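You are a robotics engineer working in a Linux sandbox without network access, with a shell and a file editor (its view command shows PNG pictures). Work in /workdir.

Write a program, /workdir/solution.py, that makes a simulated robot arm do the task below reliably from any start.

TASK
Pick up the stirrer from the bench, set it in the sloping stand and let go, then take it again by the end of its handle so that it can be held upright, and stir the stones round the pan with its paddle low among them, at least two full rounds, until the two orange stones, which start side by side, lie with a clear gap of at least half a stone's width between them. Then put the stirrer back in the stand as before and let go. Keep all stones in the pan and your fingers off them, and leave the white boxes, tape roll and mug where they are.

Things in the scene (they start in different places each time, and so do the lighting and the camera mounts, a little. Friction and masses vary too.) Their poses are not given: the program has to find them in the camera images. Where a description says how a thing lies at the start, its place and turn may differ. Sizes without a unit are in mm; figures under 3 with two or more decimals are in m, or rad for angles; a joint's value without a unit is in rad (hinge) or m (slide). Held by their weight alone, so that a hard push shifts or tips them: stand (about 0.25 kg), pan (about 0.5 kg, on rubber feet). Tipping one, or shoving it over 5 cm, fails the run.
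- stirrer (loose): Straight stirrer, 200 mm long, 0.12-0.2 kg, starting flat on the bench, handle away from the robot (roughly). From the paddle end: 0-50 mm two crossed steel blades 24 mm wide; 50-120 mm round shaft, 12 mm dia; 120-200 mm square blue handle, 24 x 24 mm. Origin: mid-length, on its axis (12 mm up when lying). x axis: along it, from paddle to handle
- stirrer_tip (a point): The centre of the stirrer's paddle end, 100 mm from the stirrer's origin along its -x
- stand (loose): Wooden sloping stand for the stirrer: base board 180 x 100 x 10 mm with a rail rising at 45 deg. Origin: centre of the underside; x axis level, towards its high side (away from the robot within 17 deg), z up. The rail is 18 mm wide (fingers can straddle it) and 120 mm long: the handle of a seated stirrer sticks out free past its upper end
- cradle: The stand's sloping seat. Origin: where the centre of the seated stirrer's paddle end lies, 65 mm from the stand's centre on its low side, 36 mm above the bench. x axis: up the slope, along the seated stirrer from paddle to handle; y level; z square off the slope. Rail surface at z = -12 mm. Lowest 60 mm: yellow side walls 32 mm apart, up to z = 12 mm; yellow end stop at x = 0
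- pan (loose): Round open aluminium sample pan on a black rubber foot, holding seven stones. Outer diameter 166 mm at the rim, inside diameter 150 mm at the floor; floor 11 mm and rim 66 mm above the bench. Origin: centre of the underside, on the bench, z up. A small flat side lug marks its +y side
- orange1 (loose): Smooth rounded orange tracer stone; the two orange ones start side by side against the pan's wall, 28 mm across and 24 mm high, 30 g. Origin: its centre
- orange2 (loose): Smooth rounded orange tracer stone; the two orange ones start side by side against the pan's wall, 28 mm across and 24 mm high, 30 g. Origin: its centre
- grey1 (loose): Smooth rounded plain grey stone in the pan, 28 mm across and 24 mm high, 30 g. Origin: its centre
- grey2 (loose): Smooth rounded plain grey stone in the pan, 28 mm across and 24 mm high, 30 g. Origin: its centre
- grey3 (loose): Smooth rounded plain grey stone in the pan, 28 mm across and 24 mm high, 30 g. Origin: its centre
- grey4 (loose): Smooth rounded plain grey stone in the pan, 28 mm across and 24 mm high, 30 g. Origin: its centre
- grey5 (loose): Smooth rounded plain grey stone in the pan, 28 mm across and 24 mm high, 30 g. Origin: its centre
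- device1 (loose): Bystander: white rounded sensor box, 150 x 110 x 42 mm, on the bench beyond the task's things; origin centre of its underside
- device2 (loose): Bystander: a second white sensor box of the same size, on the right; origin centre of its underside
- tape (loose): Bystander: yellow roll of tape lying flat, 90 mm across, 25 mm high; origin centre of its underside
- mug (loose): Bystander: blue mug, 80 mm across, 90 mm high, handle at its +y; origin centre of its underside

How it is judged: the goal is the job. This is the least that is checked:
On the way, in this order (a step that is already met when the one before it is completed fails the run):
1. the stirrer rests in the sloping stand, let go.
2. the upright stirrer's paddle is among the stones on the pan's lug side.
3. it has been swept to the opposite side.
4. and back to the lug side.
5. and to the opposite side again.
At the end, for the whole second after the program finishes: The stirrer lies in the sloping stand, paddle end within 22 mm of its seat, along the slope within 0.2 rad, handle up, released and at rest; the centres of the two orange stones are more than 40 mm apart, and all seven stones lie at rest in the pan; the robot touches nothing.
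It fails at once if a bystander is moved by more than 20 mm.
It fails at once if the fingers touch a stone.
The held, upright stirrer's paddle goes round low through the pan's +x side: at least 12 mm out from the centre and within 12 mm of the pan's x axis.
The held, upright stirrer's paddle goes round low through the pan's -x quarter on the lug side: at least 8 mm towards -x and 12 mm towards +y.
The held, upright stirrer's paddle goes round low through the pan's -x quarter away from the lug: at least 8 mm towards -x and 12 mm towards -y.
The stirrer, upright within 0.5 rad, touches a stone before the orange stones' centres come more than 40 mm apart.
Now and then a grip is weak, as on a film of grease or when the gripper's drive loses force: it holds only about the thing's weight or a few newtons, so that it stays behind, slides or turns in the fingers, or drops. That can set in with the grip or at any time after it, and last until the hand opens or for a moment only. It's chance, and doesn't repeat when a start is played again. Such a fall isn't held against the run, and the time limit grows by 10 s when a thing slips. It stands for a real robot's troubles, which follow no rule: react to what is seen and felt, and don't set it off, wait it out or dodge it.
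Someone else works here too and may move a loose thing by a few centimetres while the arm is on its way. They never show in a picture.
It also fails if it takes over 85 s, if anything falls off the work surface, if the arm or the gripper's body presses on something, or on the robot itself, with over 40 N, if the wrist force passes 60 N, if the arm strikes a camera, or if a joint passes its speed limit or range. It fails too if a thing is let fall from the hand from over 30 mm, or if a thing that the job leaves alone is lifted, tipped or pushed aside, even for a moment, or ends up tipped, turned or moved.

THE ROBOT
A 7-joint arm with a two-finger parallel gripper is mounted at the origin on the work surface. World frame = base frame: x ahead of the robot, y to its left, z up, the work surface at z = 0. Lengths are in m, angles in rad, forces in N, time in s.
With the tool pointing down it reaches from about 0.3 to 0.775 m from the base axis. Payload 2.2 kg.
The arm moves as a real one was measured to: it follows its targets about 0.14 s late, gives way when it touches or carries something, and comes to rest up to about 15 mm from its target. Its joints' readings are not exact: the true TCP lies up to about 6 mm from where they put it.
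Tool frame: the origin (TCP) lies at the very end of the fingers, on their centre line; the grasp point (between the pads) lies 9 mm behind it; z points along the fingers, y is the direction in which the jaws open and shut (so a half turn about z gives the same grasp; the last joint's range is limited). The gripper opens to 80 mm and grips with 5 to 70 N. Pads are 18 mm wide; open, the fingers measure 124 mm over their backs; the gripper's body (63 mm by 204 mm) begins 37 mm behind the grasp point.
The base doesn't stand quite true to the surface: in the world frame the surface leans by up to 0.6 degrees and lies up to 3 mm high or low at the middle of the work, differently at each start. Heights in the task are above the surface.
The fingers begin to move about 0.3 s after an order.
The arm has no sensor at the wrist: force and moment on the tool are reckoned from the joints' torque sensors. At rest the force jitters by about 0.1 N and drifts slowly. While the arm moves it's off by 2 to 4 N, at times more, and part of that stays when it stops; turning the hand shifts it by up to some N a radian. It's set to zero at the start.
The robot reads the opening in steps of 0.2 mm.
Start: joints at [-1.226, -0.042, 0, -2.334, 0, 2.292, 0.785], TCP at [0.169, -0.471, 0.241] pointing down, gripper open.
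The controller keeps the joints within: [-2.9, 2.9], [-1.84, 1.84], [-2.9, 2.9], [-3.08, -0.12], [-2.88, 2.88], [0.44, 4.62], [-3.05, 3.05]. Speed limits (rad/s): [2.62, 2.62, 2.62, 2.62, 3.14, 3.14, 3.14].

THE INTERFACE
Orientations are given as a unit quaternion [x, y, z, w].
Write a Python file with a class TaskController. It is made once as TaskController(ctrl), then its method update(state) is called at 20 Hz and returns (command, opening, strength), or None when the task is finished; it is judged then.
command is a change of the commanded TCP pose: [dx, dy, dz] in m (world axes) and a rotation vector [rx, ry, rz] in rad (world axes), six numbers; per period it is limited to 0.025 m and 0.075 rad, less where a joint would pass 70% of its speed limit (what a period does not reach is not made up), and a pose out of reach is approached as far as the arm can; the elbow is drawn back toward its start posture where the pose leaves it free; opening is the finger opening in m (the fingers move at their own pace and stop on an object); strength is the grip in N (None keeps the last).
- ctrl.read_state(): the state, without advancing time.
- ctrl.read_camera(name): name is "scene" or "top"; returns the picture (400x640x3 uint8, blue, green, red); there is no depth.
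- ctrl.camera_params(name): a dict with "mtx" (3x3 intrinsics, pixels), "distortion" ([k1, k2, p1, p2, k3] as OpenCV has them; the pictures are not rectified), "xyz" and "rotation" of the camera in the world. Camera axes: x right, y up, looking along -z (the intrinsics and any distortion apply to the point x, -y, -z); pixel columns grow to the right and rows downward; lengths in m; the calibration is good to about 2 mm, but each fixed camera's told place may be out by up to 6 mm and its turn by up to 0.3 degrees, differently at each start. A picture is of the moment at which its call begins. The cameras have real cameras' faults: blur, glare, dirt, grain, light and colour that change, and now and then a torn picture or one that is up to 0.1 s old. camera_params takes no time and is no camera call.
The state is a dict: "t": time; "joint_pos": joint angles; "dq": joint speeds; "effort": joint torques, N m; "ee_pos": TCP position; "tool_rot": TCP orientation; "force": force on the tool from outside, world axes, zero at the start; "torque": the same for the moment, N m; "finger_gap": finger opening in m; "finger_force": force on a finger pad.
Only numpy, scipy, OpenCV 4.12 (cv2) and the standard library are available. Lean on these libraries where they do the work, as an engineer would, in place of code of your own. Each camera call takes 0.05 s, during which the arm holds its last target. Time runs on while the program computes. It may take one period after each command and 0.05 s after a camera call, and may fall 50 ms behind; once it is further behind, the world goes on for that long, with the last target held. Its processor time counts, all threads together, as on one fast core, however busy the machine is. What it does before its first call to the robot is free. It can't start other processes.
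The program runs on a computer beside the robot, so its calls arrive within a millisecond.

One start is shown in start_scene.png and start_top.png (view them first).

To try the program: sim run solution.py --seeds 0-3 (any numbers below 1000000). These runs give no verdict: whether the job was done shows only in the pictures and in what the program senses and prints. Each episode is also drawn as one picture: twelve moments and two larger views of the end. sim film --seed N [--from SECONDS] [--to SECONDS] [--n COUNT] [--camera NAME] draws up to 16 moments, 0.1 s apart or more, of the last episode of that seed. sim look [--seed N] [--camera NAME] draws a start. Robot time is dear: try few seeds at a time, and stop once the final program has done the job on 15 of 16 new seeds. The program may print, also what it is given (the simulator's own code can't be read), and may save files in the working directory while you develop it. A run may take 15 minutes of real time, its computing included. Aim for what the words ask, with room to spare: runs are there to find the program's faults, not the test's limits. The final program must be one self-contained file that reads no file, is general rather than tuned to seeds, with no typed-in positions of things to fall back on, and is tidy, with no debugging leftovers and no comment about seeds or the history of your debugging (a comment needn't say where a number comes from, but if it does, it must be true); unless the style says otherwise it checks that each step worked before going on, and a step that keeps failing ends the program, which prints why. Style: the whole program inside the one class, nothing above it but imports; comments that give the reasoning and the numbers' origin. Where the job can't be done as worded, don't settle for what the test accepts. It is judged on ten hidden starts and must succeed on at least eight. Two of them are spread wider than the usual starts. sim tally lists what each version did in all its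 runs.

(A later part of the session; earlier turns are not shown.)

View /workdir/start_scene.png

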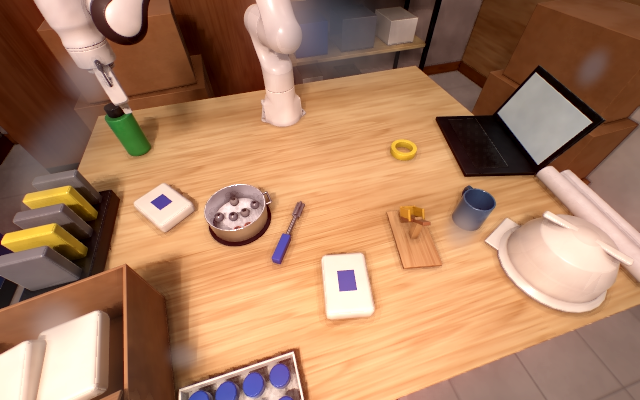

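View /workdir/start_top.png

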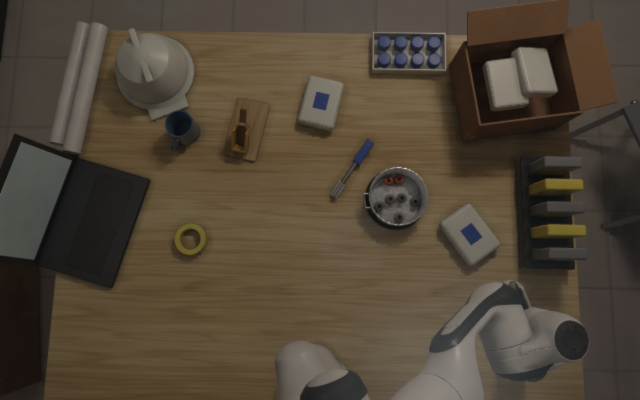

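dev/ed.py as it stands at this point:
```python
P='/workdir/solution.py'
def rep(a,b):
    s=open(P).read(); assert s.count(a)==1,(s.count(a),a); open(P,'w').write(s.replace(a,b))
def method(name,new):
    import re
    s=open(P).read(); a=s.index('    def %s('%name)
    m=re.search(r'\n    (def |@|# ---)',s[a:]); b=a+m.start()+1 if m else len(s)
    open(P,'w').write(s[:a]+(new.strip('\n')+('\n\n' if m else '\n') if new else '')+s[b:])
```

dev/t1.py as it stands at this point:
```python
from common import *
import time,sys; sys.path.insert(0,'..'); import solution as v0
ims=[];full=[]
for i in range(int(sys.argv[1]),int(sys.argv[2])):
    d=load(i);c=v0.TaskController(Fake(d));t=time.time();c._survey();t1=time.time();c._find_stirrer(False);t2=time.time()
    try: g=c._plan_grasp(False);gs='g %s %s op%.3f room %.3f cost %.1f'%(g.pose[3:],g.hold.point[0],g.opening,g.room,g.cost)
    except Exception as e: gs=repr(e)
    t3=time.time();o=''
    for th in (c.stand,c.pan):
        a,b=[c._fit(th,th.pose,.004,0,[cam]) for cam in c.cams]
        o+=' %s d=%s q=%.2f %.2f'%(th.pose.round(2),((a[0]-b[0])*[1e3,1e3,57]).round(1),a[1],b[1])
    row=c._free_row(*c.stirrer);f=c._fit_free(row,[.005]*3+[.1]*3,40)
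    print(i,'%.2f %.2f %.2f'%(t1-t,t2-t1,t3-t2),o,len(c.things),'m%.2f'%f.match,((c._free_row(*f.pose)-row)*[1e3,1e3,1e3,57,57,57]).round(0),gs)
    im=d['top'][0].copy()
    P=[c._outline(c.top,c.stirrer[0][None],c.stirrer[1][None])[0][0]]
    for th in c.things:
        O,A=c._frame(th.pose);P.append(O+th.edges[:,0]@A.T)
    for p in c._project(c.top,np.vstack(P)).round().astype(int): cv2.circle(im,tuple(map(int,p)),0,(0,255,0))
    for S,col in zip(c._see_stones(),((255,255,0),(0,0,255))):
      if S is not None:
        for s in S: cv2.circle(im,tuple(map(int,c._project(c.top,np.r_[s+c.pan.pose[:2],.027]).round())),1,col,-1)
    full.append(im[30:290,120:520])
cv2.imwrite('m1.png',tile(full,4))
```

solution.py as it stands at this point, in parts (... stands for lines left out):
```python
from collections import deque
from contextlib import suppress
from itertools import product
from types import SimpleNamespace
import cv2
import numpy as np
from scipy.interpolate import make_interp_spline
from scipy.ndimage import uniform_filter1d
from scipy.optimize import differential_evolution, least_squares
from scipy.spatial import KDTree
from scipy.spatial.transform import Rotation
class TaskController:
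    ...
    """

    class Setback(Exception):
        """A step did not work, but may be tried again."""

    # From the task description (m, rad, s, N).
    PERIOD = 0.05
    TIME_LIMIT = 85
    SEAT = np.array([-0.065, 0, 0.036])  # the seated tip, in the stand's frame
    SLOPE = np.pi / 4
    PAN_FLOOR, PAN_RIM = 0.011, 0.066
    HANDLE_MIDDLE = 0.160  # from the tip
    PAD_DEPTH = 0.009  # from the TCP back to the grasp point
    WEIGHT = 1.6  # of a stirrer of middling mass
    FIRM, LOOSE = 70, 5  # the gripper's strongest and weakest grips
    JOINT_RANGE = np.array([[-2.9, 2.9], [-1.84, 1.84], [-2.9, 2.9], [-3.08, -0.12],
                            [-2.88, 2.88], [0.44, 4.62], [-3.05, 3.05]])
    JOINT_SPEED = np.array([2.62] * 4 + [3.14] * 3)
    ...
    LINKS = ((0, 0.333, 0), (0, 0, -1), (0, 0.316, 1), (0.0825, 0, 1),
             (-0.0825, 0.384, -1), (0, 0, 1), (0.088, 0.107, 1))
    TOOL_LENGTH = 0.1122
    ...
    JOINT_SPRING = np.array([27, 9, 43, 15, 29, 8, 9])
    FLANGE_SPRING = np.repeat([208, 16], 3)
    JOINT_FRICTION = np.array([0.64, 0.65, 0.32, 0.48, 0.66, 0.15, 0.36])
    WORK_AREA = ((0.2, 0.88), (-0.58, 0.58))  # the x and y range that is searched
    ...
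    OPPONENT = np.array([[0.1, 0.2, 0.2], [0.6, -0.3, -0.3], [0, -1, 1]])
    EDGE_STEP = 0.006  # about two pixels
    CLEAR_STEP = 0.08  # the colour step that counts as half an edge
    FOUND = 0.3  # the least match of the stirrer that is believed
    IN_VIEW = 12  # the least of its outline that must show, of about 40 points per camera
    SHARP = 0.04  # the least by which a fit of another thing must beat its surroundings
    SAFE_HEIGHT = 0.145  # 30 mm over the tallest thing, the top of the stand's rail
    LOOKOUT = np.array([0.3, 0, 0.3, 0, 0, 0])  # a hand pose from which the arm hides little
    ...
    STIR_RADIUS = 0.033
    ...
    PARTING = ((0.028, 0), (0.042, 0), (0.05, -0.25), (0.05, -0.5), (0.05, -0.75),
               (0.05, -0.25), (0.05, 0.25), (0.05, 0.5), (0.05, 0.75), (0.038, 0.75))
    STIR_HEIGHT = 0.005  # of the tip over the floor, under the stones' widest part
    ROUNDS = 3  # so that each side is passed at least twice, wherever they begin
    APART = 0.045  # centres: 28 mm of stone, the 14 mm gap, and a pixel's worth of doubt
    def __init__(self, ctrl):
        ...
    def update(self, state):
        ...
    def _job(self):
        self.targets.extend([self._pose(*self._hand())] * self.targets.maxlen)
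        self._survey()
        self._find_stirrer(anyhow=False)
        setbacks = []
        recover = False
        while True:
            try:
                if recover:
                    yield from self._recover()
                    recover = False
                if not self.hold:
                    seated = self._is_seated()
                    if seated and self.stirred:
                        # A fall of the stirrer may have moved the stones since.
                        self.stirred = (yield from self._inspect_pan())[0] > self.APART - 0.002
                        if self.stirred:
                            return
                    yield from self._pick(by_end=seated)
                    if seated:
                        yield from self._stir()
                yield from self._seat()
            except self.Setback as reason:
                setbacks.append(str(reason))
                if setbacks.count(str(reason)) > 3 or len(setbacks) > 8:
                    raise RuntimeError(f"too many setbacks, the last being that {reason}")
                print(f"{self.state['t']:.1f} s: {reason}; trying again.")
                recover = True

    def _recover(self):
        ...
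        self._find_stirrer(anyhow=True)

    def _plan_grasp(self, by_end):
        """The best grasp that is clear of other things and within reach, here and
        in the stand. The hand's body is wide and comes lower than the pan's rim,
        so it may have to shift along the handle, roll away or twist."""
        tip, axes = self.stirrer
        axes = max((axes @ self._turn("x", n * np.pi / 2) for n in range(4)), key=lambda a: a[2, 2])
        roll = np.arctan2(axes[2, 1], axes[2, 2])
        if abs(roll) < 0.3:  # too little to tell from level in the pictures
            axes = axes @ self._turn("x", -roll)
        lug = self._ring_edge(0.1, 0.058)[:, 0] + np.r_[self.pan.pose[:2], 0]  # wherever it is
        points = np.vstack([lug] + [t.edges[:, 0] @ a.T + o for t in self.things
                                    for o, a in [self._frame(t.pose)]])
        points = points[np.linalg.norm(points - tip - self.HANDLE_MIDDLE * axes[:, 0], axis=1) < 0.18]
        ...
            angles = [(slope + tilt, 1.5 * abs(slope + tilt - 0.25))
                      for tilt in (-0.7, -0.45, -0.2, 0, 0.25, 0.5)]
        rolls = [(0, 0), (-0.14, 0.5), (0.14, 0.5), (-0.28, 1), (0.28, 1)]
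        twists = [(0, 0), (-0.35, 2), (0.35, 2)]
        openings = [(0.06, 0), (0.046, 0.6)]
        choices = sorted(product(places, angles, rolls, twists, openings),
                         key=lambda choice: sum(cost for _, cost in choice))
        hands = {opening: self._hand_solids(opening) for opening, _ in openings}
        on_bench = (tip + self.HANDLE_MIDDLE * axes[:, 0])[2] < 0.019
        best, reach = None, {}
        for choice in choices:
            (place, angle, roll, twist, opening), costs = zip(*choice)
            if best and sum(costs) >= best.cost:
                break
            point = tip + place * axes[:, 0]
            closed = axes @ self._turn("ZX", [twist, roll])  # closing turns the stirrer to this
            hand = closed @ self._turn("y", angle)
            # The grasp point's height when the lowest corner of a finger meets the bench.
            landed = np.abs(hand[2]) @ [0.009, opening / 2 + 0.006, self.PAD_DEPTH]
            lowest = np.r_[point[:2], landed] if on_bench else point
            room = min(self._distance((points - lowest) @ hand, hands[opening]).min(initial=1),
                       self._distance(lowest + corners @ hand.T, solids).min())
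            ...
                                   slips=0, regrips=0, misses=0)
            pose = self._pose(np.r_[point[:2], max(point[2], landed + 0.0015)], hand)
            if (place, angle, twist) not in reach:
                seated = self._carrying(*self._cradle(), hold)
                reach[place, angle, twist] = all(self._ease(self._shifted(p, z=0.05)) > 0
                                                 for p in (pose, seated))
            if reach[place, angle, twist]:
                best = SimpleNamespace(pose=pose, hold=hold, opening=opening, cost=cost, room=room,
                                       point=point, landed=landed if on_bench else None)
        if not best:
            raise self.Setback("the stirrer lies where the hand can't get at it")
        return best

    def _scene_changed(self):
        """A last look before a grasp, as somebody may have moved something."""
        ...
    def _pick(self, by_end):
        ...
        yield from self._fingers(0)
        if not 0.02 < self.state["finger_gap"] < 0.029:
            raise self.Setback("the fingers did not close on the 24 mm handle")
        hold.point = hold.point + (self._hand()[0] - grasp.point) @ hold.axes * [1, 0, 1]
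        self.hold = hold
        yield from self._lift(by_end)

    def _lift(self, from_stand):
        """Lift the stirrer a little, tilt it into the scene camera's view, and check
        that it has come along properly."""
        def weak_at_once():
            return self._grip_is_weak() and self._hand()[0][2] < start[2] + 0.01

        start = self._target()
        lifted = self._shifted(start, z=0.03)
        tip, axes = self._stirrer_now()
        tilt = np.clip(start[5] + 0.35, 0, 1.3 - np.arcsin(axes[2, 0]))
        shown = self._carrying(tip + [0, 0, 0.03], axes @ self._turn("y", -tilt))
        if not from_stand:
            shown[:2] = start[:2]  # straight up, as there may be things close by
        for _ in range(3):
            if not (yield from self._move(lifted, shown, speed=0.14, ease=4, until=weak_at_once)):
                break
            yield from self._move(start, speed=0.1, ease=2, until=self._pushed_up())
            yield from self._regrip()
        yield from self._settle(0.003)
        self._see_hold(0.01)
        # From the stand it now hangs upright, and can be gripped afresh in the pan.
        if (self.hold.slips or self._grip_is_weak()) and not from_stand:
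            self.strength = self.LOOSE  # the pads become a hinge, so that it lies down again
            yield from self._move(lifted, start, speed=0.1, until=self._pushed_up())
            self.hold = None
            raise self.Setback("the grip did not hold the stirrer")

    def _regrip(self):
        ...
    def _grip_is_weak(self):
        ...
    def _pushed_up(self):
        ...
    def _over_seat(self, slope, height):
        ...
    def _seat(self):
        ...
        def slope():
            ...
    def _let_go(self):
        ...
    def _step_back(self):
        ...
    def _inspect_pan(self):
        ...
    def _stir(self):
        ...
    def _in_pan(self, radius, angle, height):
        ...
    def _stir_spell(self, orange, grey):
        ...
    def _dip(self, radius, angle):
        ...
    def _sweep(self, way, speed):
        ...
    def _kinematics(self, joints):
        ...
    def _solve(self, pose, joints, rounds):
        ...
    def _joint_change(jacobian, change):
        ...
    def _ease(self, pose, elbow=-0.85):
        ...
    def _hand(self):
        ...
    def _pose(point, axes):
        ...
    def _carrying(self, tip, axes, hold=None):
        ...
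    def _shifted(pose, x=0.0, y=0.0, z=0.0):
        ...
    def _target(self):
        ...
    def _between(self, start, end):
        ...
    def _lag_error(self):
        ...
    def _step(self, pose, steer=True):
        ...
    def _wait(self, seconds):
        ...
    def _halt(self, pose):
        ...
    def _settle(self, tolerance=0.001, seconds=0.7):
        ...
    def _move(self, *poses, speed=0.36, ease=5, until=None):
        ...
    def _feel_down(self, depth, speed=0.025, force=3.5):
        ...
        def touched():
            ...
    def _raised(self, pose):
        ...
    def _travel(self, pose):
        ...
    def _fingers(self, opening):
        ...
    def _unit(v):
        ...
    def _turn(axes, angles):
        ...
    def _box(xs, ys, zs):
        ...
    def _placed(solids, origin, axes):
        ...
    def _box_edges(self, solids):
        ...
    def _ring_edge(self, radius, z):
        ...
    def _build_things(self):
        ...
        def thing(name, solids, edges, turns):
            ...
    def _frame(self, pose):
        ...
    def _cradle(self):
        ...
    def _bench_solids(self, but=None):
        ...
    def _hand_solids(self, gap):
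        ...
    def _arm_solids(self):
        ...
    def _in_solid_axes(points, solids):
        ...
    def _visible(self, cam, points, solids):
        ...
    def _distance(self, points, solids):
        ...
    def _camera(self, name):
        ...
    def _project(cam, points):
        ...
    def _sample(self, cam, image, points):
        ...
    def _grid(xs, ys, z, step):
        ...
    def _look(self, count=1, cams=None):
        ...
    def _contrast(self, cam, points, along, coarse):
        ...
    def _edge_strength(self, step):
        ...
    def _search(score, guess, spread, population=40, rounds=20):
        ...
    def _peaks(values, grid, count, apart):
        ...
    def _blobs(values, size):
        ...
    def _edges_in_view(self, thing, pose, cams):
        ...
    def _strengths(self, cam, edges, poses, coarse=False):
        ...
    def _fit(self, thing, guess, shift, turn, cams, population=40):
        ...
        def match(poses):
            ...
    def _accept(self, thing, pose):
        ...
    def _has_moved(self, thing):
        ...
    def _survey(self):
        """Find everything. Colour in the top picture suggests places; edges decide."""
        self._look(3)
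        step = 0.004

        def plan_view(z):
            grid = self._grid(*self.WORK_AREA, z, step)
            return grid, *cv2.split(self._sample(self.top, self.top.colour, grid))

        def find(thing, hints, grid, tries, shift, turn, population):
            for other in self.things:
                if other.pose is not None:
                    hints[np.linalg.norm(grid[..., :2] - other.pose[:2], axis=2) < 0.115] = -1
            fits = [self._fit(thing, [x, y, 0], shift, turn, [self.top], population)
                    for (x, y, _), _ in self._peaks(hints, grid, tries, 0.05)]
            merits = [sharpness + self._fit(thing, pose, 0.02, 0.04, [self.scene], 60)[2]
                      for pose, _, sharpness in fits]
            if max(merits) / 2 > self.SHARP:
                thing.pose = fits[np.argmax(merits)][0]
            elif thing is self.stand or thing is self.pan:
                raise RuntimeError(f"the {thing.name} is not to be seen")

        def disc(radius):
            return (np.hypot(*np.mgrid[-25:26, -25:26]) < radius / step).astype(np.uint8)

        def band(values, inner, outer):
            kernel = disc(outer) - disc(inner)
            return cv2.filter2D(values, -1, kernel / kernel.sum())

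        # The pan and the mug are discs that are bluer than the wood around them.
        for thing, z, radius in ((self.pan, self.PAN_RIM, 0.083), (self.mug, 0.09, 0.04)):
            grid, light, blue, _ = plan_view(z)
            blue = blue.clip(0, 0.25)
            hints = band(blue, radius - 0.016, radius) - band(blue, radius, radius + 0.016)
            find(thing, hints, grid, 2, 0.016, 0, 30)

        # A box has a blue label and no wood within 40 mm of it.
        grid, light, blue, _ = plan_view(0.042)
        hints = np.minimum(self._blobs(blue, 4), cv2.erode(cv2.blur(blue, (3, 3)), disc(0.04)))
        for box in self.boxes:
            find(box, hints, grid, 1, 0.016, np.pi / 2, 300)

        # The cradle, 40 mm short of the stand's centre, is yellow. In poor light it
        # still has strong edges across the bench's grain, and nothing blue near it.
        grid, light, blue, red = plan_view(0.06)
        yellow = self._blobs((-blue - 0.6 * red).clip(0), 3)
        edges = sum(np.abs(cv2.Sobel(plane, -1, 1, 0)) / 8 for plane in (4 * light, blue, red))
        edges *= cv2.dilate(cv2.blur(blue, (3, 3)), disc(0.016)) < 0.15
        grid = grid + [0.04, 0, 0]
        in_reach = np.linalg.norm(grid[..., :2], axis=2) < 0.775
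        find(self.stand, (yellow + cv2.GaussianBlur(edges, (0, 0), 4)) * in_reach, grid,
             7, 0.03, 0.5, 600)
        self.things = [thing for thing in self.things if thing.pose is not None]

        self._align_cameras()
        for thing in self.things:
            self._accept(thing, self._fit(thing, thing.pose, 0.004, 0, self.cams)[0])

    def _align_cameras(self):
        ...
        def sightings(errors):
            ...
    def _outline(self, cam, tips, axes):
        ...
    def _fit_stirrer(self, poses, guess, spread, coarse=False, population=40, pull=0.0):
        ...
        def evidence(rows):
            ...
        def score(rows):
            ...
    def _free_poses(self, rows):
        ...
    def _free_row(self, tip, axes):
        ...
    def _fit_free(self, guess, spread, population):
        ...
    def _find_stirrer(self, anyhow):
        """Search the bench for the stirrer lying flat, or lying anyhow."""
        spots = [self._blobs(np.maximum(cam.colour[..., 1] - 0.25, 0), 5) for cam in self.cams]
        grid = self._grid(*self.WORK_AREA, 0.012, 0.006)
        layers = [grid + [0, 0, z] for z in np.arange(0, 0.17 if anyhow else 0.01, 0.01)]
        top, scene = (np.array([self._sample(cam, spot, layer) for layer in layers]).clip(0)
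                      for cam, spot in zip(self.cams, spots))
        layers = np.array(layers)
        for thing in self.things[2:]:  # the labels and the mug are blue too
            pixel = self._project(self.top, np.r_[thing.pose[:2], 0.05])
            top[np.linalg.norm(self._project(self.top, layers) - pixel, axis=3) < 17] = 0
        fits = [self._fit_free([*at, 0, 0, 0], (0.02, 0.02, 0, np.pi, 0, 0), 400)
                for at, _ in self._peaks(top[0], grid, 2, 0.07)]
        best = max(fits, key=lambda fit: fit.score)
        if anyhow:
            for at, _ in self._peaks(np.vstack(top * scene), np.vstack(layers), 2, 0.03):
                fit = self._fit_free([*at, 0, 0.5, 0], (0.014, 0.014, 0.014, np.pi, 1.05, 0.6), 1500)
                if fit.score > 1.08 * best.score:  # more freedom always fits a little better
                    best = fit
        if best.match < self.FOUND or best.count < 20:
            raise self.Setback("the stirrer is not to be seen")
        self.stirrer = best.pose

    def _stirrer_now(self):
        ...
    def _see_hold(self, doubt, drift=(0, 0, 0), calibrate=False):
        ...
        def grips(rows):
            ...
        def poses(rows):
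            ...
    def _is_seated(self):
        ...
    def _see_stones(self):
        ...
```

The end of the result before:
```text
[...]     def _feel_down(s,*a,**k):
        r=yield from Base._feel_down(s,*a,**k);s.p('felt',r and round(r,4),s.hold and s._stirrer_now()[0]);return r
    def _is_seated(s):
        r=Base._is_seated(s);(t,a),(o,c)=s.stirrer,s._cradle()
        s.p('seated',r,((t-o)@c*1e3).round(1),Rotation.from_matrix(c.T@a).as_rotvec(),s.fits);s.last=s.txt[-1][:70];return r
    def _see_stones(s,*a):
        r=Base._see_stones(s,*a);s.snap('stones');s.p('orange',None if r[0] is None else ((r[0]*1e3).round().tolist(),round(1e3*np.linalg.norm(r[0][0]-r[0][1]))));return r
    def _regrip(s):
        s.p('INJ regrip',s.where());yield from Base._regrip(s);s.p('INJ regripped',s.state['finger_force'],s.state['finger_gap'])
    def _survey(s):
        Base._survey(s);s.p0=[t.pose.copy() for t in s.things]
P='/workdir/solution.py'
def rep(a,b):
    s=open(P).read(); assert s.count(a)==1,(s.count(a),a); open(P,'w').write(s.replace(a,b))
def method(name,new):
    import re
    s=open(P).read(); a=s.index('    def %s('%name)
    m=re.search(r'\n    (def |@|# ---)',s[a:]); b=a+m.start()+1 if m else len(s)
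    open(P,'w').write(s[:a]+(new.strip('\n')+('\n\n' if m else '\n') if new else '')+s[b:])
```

```bash
cd /workdir/dev && export OMP_NUM_THREADS=1 && cat show.py common.py && python3 show.py 11 30 60; python3 - <<'E'
from common import *
for e in log('11'):
    for t in e[4]: print(t[:200])
E
```

View /workdir/dev/m0.png

```text
from common import *
import sys
ims=[];t0,t1=map(float,sys.argv[2:4]) if len(sys.argv)>2 else (0,999)
for d in looks(sys.argv[1]):
    if not t0<=d['st']['t']<=t1: continue
    c=restore(d)
    for cam in c.cams:
        P=[np.zeros((0,3))];S=d['stirrer']
        if S is not None:
            p=c._outline(cam,S[0][None],S[1][None])[0][0];P.append(p[c._visible(cam,p,c._arm_solids()+c._bench_solids())])
        for th in (c.stand,c.pan):
            O,A=c._frame(th.pose);P.append((O+th.edges[c._edges_in_view(th,th.pose,[cam])[0][1],0]@A.T)[::3])
        ce=np.r_[c.pan.pose[:2],.03] if d['tag']=='stones' or S is None else S[0]+.09*S[1][:,0]
        im=crop(c,cam,d['raw'][cam.name],ce,np.vstack(P),54,3);cv2.putText(im,'%s %.1f'%(d['tag'],d['st']['t']),(4,14),0,.5,(0,255,255));ims.append(im)
cv2.imwrite('m0.png',tile(ims[:30],6))
import numpy as np, cv2, pickle, glob
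from scipy.spatial.transform import Rotation as Rot
def load(i): return pickle.load(open('/workdir/dev/data/s%02d.pkl'%i,'rb'))
def proj(p,P):
    R=Rot.from_quat(p['rotation']).as_matrix()@np.diag([1,-1,-1])
    c=(np.asarray(P,float)-p['xyz'])@R
    uv=c[...,:2]/c[...,2:]
    r2=(uv**2).sum(-1,keepdims=True);k=p['distortion']
    uv=uv*(1+k[0]*r2+k[1]*r2*r2)
    return uv*[p['mtx'][0,0],p['mtx'][1,1]]+p['mtx'][:2,2]
def ortho(img,p,z,x0=.2,x1=.9,y0=-.5,y1=.5,res=.002):
    X,Y=np.meshgrid(np.arange(x1,x0,-res),np.arange(y1,y0,-res),indexing='ij')
    uv=proj(p,np.dstack([X,Y,0*X+z])).astype(np.float32)
    return cv2.remap(img,uv[...,0],uv[...,1],cv2.INTER_CUBIC)
def tile(ims,n):
    ims=list(ims)
    while len(ims)%n: ims.append(0*ims[0])
    return np.vstack([np.hstack(ims[i:i+n]) for i in range(0,len(ims),n)])
class Fake:
    def __init__(s,d): s.d=d; s.i=0
    def camera_params(s,n): return s.d[n+'_p']
    def read_camera(s,n): s.i+=1; return s.d[n][s.i%len(s.d[n])]
    def read_state(s): return s.d['st']
def crop(c,cam,img,centre,pts,r=40,k=5):
    u=c._project(cam,np.array(centre,float)).astype(int)
    im=cv2.getRectSubPix(img,(2*r+1,2*r+1),(float(u[0]),float(u[1]))).astype(float)
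    im=np.clip(im*130/np.median(im[...,1]),0,255).astype(np.uint8)
    im=cv2.resize(im,None,fx=k,fy=k,interpolation=cv2.INTER_CUBIC)
    if len(pts):
      for p in (c._project(cam,pts)-u+r+.5)*k-.5: cv2.circle(im,(int(p[0]*4),int(p[1]*4)),4,(0,255,0),-1,cv2.LINE_AA,2)
    return im
np.set_printoptions(precision=3,suppress=True,linewidth=200)
import json
def stream(f):
    o=[]
    with open(f,'rb') as h:
        while 1:
            try:o.append(pickle.load(h))
            except Exception:return o
def rid(seed): return json.load(open('/workdir/dev/runs/ids.json'))[str(seed)]
def log(seed): return stream('/workdir/dev/runs/%s.log'%rid(seed))
def looks(seed): return stream('/workdir/dev/runs/%s.looks'%rid(seed))
def restore(d):
    import sys;sys.path.insert(0,'/workdir');import solution
    from types import SimpleNamespace
    c=solution.TaskController(Fake(dict(st=d['st'],**{n:[d['raw'][n]] for n in d['raw']},**{n+'_p':d['params'][n] for n in d['raw']})))
    for k,(e,a) in zip(c.cams,d['cams']): k.eye,k.axes=e,a
    for t,(n,p,s) in zip(c.things,d['poses']): t.pose=p.copy();t.strength=dict(s)
    c.things=[t for t in c.things if t.pose is not None]
    c.stirrer=d['stirrer'];c.offset=d['offset'].copy();c.hold=d['hold'] and SimpleNamespace(**d['hold']);c.state=d['st'];c._look()
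    return c
0.3 seated False [-63.1 202.9  29.2] [0.12  0.779 0.29 ] ['0.65/83', '0.57/83', '0.22/85', '0.19/53']
0.3 grasp [ 0.516 -0.099  0.012  0.028  0.     0.25 ] 0.136 ang 0.25 0.06 cost 0.0 ['0.65/83', '0.57/83', '0.22/85', '0.19/53']
6.7 felt 0.0102 None
9.2 hold drift [-1.2 -3.8  3.4] slips 0 pt [135.6   0.   -0.8] ang 0.259 fits ['0.60/28', '0.40/65', '0.62/29'] off [0.  0.  0.8]
11.0 hold drift [-5.3 -0.1 -0.5] slips 0 pt [135.6   0.   -0.8] ang 0.266 fits ['0.60/38', '0.47/75', '0.60/38'] off [0.  0.  0.8]
12.1 hold drift [-4.5 -1.9 -6.7] slips 0 pt [131.    0.   -7.5] ang 0.269 fits ['0.59/37', '0.49/73', '0.60/37'] off [-4.5 -1.9 -5.9]
13.0 hold drift [-1.6  0.7 -1.8] slips 0 pt [131.    0.   -7.5] ang 0.266 fits ['0.60/36', '0.47/73', '0.60/37'] off [-6.2 -1.3 -7.7]
15.4 felt 0.1205 [ 0.39  -0.318  0.033]
17.1 seated True [ 0.9 -0.3 -1.7] [-0.124  0.03   0.014] ['0.62/41']
17.1 seated True [ 0.9 -0.3 -1.7] [-0.124  0.03   0.014] ['0.62/41']
17.1 grasp [ 0.517 -0.351  0.16  -0.261  0.     0.395] 0.182 ang 1.15 0.06 cost 0.0 ['0.62/41']
22.6 hold drift [-2.2  0.8  2. ] slips 0 pt [182.2   0.   -0.7] ang 1.136 fits ['0.66/29', '0.37/68', '0.67/28'] off [-6.2 -1.3 -7.7]
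22.6 orange ([[-26.0, -46.0], [-44.0, -28.0]], 25)
25.1 hold drift [-0.9 -4.2 -1.2] slips 0 pt [182.2   0.   -0.7] ang 1.128 fits ['0.65/36', '0.52/65', '0.55/50'] off [-6.2 -1.3 -7.7]
27.5 felt 0.1841 [0.445 0.142 0.002]
30.8 hold drift [ 9.4 -9.9  8.1] slips 0 pt [182.2   0.   -0.7] ang 1.123 fits ['0.61/45', '0.59/63', '0.57/51'] off [-6.2 -1.3 -7.7]
30.8 MOVED pan [-0.5 -6.7  0. ]
33.1 hold drift [ 8.5 -8.9  7.4] slips 0 pt [182.2   0.   -0.7] ang 1.113 fits ['0.60/47', '0.56/63', '0.56/53'] off [-6.2 -1.3 -7.7]
35.2 hold drift [  9.8 -11.    7.4] slips 0 pt [182.2   0.   -0.7] ang 1.117 fits ['0.56/48', '0.55/64', '0.53/56'] off [-6.2 -1.3 -7.7]
37.4 hold drift [  8.8 -10.7   8.2] slips 0 pt [182.2   0.   -0.7] ang 1.117 fits ['0.60/45', '0.54/64', '0.53/51'] off [-6.2 -1.3 -7.7]
39.5 hold drift [  9.3 -10.3   8.8] slips 0 pt [182.2   0.   -0.7] ang 1.140 fits ['0.64/45', '0.60/63', '0.59/53'] off [-6.2 -1.3 -7.7]
39.5 INJECT drop stir/stir_spell/move
43.6 seated False [ 357.2  146.  -502.7] [-2.215  0.49  -2.165] ['0.22/85', '0.19/53', '0.21/85', '0.20/62', '0.40/87', '0.27/87', '0.33/80', '0.25/72', '0.49/75', '0.38/73', '0.47/59', '0.37/34']
45.5 seated False [-46.  439.   13.6] [ 2.443 -0.273  1.06 ] ['0.22/85', '0.19/51', '0.22/85', '0.19/65', '0.41/88', '0.30/88', '0.33/80', '0.26/72', '0.50/73', '0.38/73', '0.54/63', '0.49/60']
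45.5 grasp [ 0.463  0.119  0.149  2.356 -0.015 -0.704] 0.136 ang 0.84 0.06 cost 0.9 ['0.22/85', '0.19/51', '0.22/85', '0.19/65', '0.41/88', '0.30/88', '0.33/80', '0.26/72', '0.50/73', '0.38/73', '0.54
53.7 seated False [-36.6 435.4   5.7] [ 2.592 -0.106  1.247] ['0.23/87', '0.14/68', '0.20/84', '0.19/53', '0.40/87', '0.28/87', '0.33/81', '0.29/62', '0.50/72', '0.38/72', '0.51/64', '0.44/61']
53.7 grasp [ 0.466  0.121  0.149  2.435  0.    -0.7  ] 0.136 ang 0.76 0.06 cost 0.8 ['0.23/87', '0.14/68', '0.20/84', '0.19/53', '0.40/87', '0.28/87', '0.33/81', '0.29/62', '0.50/72', '0.38/72', '0.51
62.2 seated False [-44.  437.8  11.8] [ 2.503 -0.228  1.071] ['0.21/84', '0.16/64', '0.19/85', '0.16/51', '0.40/88', '0.30/88', '0.32/80', '0.33/55', '0.50/73', '0.38/72', '0.52/64', '0.47/59']
62.2 grasp [ 0.467  0.118  0.149  2.434  0.    -0.7  ] 0.136 ang 0.85 0.06 cost 0.9 ['0.21/84', '0.16/64', '0.19/85', '0.16/51', '0.40/88', '0.30/88', '0.32/80', '0.33/55', '0.50/73', '0.38/72', '0.52
70.7 seated False [-35.8 436.    6.3] [ 2.491 -0.228  1.137] ['0.22/85', '0.22/62', '0.25/84', '0.29/47', '0.41/88', '0.30/88', '0.33/80', '0.35/52', '0.51/72', '0.38/71', '0.52/63', '0.44/59']
70.7 grasp [ 0.47   0.116  0.151  2.659  0.    -0.7  ] 0.136 ang 0.80 0.06 cost 0.8 ['0.22/85', '0.22/62', '0.25/84', '0.29/47', '0.41/88', '0.30/88', '0.33/80', '0.35/52', '0.51/72', '0.38/71', '0.52
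75.7 END
75.8 orange None
```

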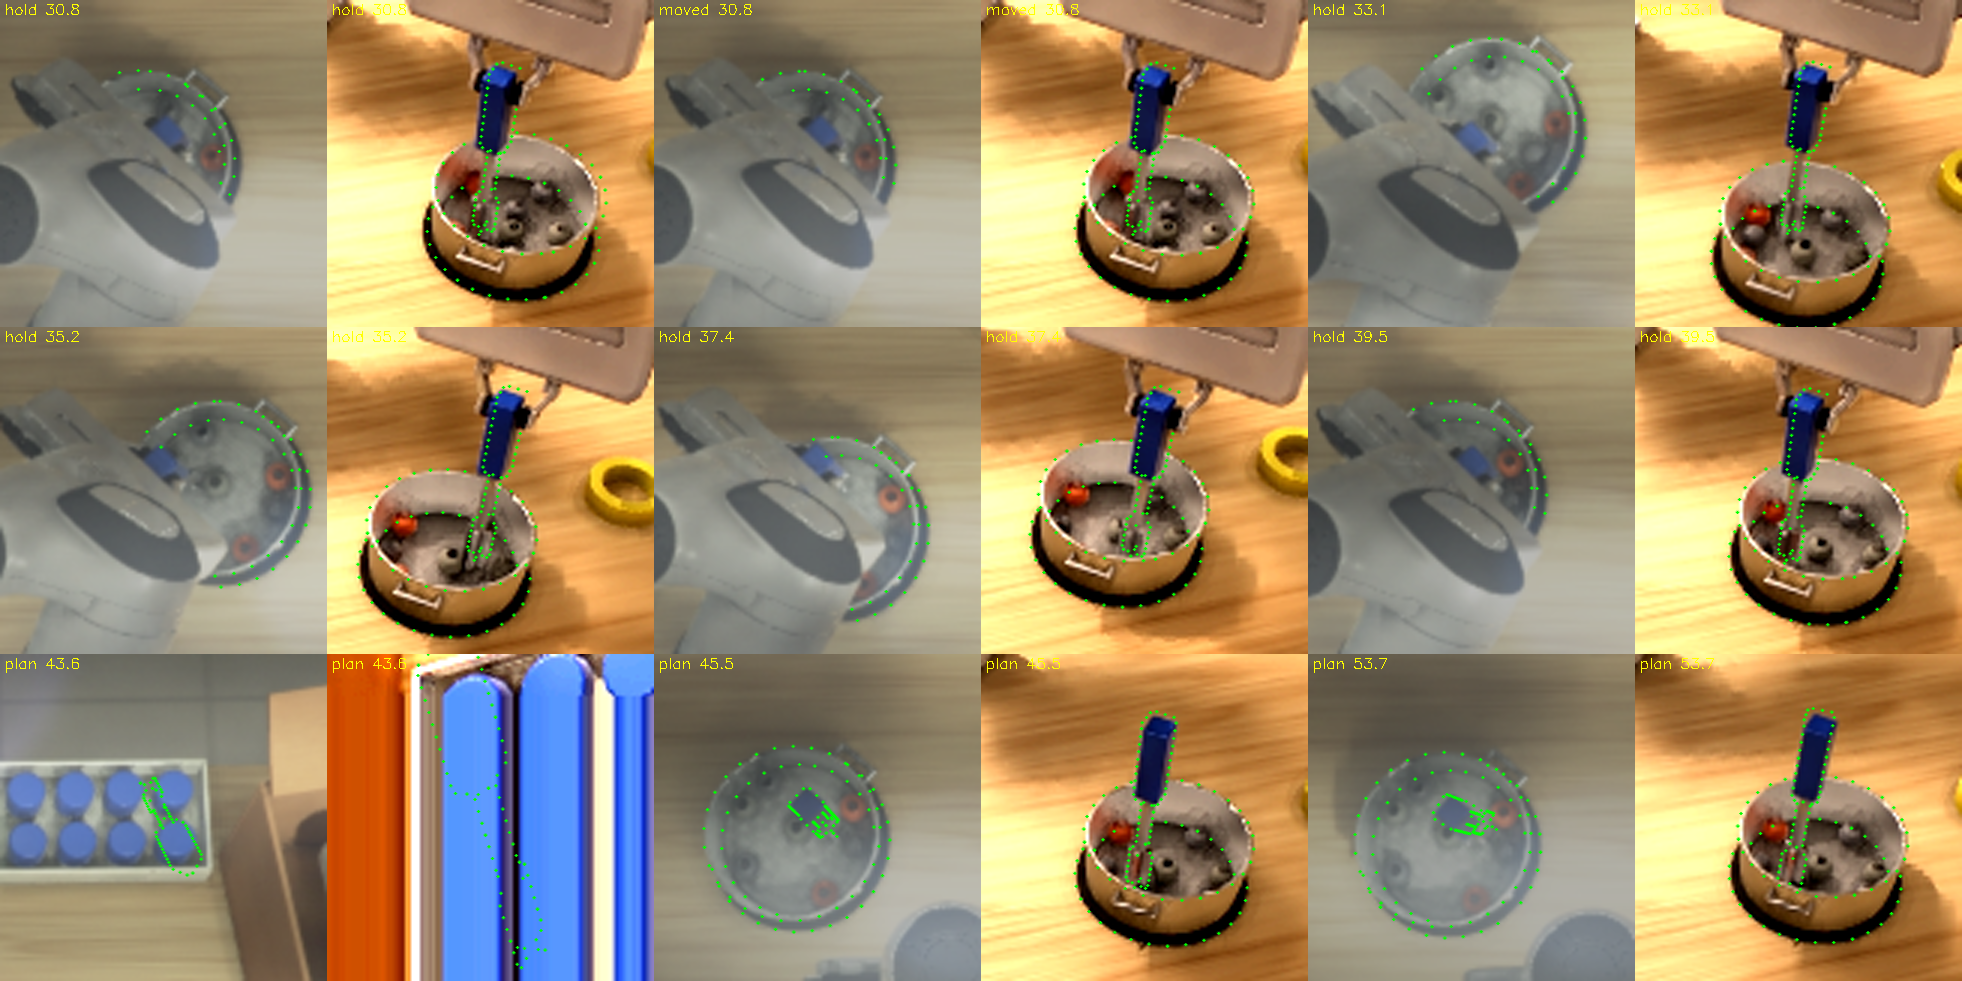

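```bash
cd /workdir/dev && export OMP_NUM_THREADS=1 && cp ../solution.py v_before_standing.py && cp runs/$(python3 -c "from common import *;print(rid(11))").looks keep/standing11.lk && python3 - <<'E'
from ed import *
rep('''        axes = max((axes @ self._turn("x", n * np.pi / 2) for n in range(4)), key=lambda a: a[2, 2])
''','''        # Come at the handle's upper face or, if it stands on end, at the one facing the robot.
        up = np.r_[-0.3 * self._unit(tip[:2]), 1]
        axes = max((axes @ self._turn("x", n * np.pi / 2) for n in range(4)), key=lambda a: up @ a[:, 2])
''')
rep('''        hands = {opening: self._hand_solids(opening) for opening, _ in openings}
''','''        hands = {opening: self._hand_solids(opening) for opening, _ in openings}
        spine = np.linspace([0.08, 0, 0.012], [0.2, 0, 0.012], 13)  # the side next to the palm
''')
rep('''            point = tip + place * axes[:, 0]
            closed =''','''            if self._distance((spine - [place, 0, 0]) @ self._turn("y", angle), hands[0.06]).min() < 0.005:
                continue
            point = tip + place * axes[:, 0]
            closed =''')
rep('''opening=opening, cost=cost, room=room,
''','''opening=opening, cost=cost,
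''')
rep('''            return np.array([self._sample(cam, spots, layer) for layer in layers])
''','''            return np.array([self._sample(cam, spots, layer) for layer in layers]) * in_reach
''')
rep('''0.19 if anyhow else 0.01, 0.01)])
''','''0.19 if anyhow else 0.01, 0.01)])
        in_reach = np.linalg.norm(grid[..., :2], axis=2) < self.REACH + 0.04  # of its near end
''')
rep('''axis=2) < 0.775''','''axis=2) < self.REACH''')
rep('''    TIME_LIMIT = 85
''','''    TIME_LIMIT = 85
    REACH = 0.775
''')
rep('''            fit = self._fit_free([*at, 0, 0.5, 0], (0.014, 0.014, 0.014, np.pi, 1.05, 0.6), 1500)
            if fit.score > 1.08 * best.score:  # more freedom always fits a little better
                best = fit
''','''            standing = self._fit_free([*at, 0, 1.55, 0], (0.014, 0.014, 0.02, np.pi / 4, 0, 0), 400)
            best = max(best, standing, key=lambda fit: fit.score)
            leaning = self._fit_free([*at, 0, 0.45, 0], (0.014, 0.014, 0.014, np.pi, 1, 0.6), 1500)
            if leaning.score > 1.08 * best.score:  # more freedom always fits a little better
                best = leaning
''')
rep('''                    yield from self._pick(by_end=seated)
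                    if seated:
                        yield from self._stir()
''','''                    # Once it has been in the stand, any steep place serves for the new grip.
                    rested |= seated
                    by_end = rested and self.stirrer[1][2, 0] > np.sin(0.6)
                    yield from self._pick(by_end)
                    if by_end:
                        yield from self._stir()
''')
rep('''        recover = False
        while True:''','''        recover = rested = False
        while True:''')
rep('''        tilt = np.clip(start[5] + 0.35, 0, 1.3 - np.arcsin(axes[2, 0]))''','''        tilt = max(0, min(start[5] + 0.35, 1.3 - np.arcsin(axes[2, 0])))''')
rep('def _lift(self, from_stand):','def _lift(self, by_end):')
rep('''        if not from_stand:
            shown''','''        if not by_end:
            shown''')
rep('''        # From the stand it now hangs upright, and can be gripped afresh in the pan.
        if (self.hold.slips or self._grip_is_weak()) and not from_stand:''','''        # Held by the end it hangs upright, and can be gripped afresh in the pan.
        if (self.hold.slips or self._grip_is_weak()) and not by_end:''')
E
cat > t5.py <<'E'
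from common import *
import time
for d in stream('keep/standing11.lk'):
    if d['tag']!='plan' or d['st']['t']<40: continue
    c=restore(d);c.stirrer=None;t=time.process_time();c._find_stirrer(True);t1=time.process_time()-t
    g=c._plan_grasp(True);print(c._free_row(*c.stirrer),g.pose,g.hold.angle,g.cost,round(t1,2))
E
python3 t5.py; python3 t1.py 0 24 | tail -30
```

```text
[ 0.461  0.12   0.171 -0.712  1.55   0.   ] [ 0.462  0.12   0.193  0.859  0.021 -0.421] 1.15 0.0 0.9
[ 0.462  0.12   0.171 -0.742  1.55  -0.   ] [ 0.462  0.119  0.193  0.829  0.021 -0.421] 1.15 0.0 0.88
[ 0.461  0.124  0.169 -0.625  1.55  -0.   ] [ 0.461  0.124  0.191  0.946  0.021 -0.421] 1.15 0.0 0.88
[ 0.466  0.119  0.172 -0.705  1.55   0.   ] [ 0.466  0.118  0.194  0.866  0.021 -0.421] 1.15 0.0 0.86
[0.467 0.118 0.171 0.8   1.55  0.   ] [ 0.467  0.119  0.193  0.8    0.    -0.4  ] 1.15 0.0 0.86
0 0.85 0.18 0.16  [0.46 0.23 0.26] d=[ 0.2  0.  -0.2] q=0.53 0.58 [ 0.54 -0.18  0.  ] d=[-0.3  0.1  0. ] q=0.67 0.67 5 m0.62 [ 0. -0.  1. -0. -0. -6.] AttributeError("'types.SimpleNamespace' object has no attribute 'room'")
1 0.83 0.18 0.00  [ 0.53 -0.35 -0.29] d=[ 0.1  0.2 -0.7] q=0.52 0.60 [0.58 0.25 0.  ] d=[1.4 0.2 0. ] q=0.60 0.64 5 m0.59 [ 0. -0.  4.  0. -1.  7.] AttributeError("'types.SimpleNamespace' object has no attribute 'room'")
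2 0.84 0.18 0.00  [0.59 0.3  0.05] d=[-0.6  0.1 -0.5] q=0.56 0.67 [ 0.56 -0.23  0.  ] d=[-0.2 -0.2  0. ] q=0.68 0.71 5 m0.59 [0. 0. 0. 0. 0. 0.] AttributeError("'types.SimpleNamespace' object has no attribute 'room'")
3 0.84 0.18 0.03  [ 0.54 -0.22 -0.24] d=[-0.2 -0.  -0.4] q=0.53 0.60 [0.59 0.26 0.  ] d=[-0.  -0.1  0. ] q=0.70 0.71 5 m0.65 [ 0. -0. -1. -0. -1. -2.] AttributeError("'types.SimpleNamespace' object has no attribute 'room'")
4 0.83 0.18 0.01  [ 0.54 -0.35 -0.24] d=[-0.1 -0.   0.1] q=0.49 0.62 [0.64 0.15 0.  ] d=[ 0.3 -0.1  0. ] q=0.68 0.72 5 m0.65 [ 0. -0.  2.  0. -1.  4.] AttributeError("'types.SimpleNamespace' object has no attribute 'room'")
5 0.84 0.18 0.00  [ 0.53 -0.23 -0.16] d=[-0.   0.2 -1.1] q=0.50 0.60 [0.6  0.23 0.  ] d=[ 0.4 -0.3  0. ] q=0.65 0.77 5 m0.64 [ 1. -0.  1.  0. -1.  2.] AttributeError("'types.SimpleNamespace' object has no attribute 'room'")
6 0.85 0.18 0.01  [ 0.49 -0.26 -0.07] d=[ 0.1  0.  -0.1] q=0.53 0.58 [0.59 0.17 0.  ] d=[0.  0.2 0. ] q=0.68 0.65 5 m0.64 [ 1. -0.  0. -0. -2. -3.] AttributeError("'types.SimpleNamespace' object has no attribute 'room'")
7 0.86 0.18 0.00  [ 0.63  0.19 -0.16] d=[ 0.2 -0.2  1.6] q=0.51 0.66 [ 0.59 -0.27  0.  ] d=[-0.1 -0.   0. ] q=0.69 0.73 5 m0.67 [ 0. -0.  1.  0. -1. -1.] AttributeError("'types.SimpleNamespace' object has no attribute 'room'")
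8 0.86 0.18 0.00  [0.53 0.32 0.16] d=[ 1.4  0.  -0.2] q=0.51 0.64 [ 0.55 -0.35  0.  ] d=[ 0.  -0.1  0. ] q=0.62 0.70 5 m0.60 [ 1. -0.  1. -0. -1. -3.] AttributeError("'types.SimpleNamespace' object has no attribute 'room'")
9 0.87 0.18 0.00  [ 0.48 -0.29  0.17] d=[0.  0.  0.1] q=0.56 0.59 [0.54 0.17 0.  ] d=[-0.2  0.3  0. ] q=0.74 0.70 5 m0.67 [ 1. -0.  1. -0. -1. -8.] AttributeError("'types.SimpleNamespace' object has no attribute 'room'")
10 0.89 0.18 0.00  [ 0.45 -0.33 -0.28] d=[ 4.6 -2.2  0.2] q=0.35 0.67 [0.46 0.16 0.  ] d=[ 0.2 -0.4  0. ] q=0.56 0.74 5 m0.61 [ 2.  0.  6.  0. -1.  1.] AttributeError("'types.SimpleNamespace' object has no attribute 'room'")
11 0.88 0.18 0.00  [ 0.58  0.26 -0.27] d=[ 0.1 -0.   0.1] q=0.51 0.62 [ 0.55 -0.25  0.  ] d=[-0.  -0.1  0. ] q=0.65 0.70 5 m0.61 [ 1. -0.  1.  0. -1. -3.] AttributeError("'types.SimpleNamespace' object has no attribute 'room'")
12 0.88 0.18 0.00  [ 0.43 -0.31 -0.04] d=[-0.1  0.  -0.2] q=0.54 0.57 [0.52 0.34 0.  ] d=[-0.3  0.2  0. ] q=0.67 0.65 5 m0.58 [ 0. -0.  2.  0. -1. -3.] AttributeError("'types.SimpleNamespace' object has no attribute 'room'")
13 0.85 0.18 0.01  [ 0.45  0.22 -0.15] d=[ 1.8 -0.2  0.2] q=0.45 0.57 [ 0.47 -0.24  0.  ] d=[-0.1 -0.   0. ] q=0.66 0.69 5 m0.65 [ 0.  0.  2.  0. -1. -4.] AttributeError("'types.SimpleNamespace' object has no attribute 'room'")
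14 0.84 0.18 0.00  [0.49 0.32 0.21] d=[ 0.1 -0.  -0.9] q=0.51 0.62 [ 0.49 -0.35  0.  ] d=[0.2 0.1 0. ] q=0.67 0.74 5 m0.65 [ 0. -0.  3.  0. -0.  3.] AttributeError("'types.SimpleNamespace' object has no attribute 'room'")
15 0.86 0.18 0.00  [ 0.56 -0.19 -0.25] d=[-0.4  0.9  2.8] q=0.52 0.60 [0.45 0.25 0.  ] d=[ 0.1 -1.   0. ] q=0.65 0.70 5 m0.68 [ 1. -0.  2.  0. -1. -2.] AttributeError("'types.SimpleNamespace' object has no attribute 'room'")
16 0.88 0.18 0.00  [ 0.59  0.22 -0.11] d=[-0.3  0.2 -0.6] q=0.49 0.58 [ 0.54 -0.29  0.  ] d=[ 0. -0.  0.] q=0.65 0.64 5 m0.63 [ 0.  0.  2. -0. -2. -5.] AttributeError("'types.SimpleNamespace' object has no attribute 'room'")
17 0.85 0.19 0.00  [ 0.61 -0.25 -0.08] d=[-0.  -0.  -0.4] q=0.51 0.58 [0.56 0.28 0.  ] d=[-0.1 -0.2  0. ] q=0.68 0.70 5 m0.62 [ 0. -0.  0.  0. -1.  1.] AttributeError("'types.SimpleNamespace' object has no attribute 'room'")
18 0.88 0.18 0.00  [ 0.42  0.27 -0.27] d=[-0.  -0.1  0.1] q=0.52 0.56 [ 0.6  -0.29  0.  ] d=[-0. -0.  0.] q=0.67 0.71 5 m0.62 [ 1. -0.  2.  0. -1. -1.] AttributeError("'types.SimpleNamespace' object has no attribute 'room'")
19 0.86 0.19 0.00  [ 0.59  0.3  -0.25] d=[-0.2  0.   0.3] q=0.49 0.68 [ 0.6 -0.3  0. ] d=[ 0.1 -0.   0. ] q=0.65 0.70 5 m0.68 [-0. -0. -0.  0. -1.  2.] AttributeError("'types.SimpleNamespace' object has no attribute 'room'")
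20 0.96 0.19 0.00  [0.47 0.2  0.01] d=[-0.2  0.1  0.1] q=0.50 0.73 [ 0.42 -0.23  0.  ] d=[0.3 0.2 0. ] q=0.67 0.76 5 m0.71 [-0. -0.  2. -0. -1. -2.] AttributeError("'types.SimpleNamespace' object has no attribute 'room'")
21 0.87 0.19 0.00  [ 0.59 -0.28 -0.25] d=[-0.1 -0.3  1. ] q=0.50 0.58 [0.54 0.3  0.  ] d=[ 1.1 -0.4  0. ] q=0.64 0.60 5 m0.62 [ 1.  0.  3.  1. -1.  4.] AttributeError("'types.SimpleNamespace' object has no attribute 'room'")
22 0.86 0.18 0.04  [0.5  0.32 0.09] d=[0.7 0.3 0.3] q=0.53 0.65 [ 0.56 -0.23  0.  ] d=[ 0.2 -0.4  0. ] q=0.69 0.71 5 m0.64 [ 0. -0.  2.  0. -0.  0.] AttributeError("'types.SimpleNamespace' object has no attribute 'room'")
23 0.85 0.18 0.16  [ 0.51 -0.16 -0.22] d=[0.2 0.1 1.3] q=0.51 0.60 [0.56 0.19 0.  ] d=[-0. -0.  0.] q=0.69 0.68 5 m0.66 [ 1. -0.  2.  0. -1. -2.] AttributeError("'types.SimpleNamespace' object has no attribute 'room'")
```

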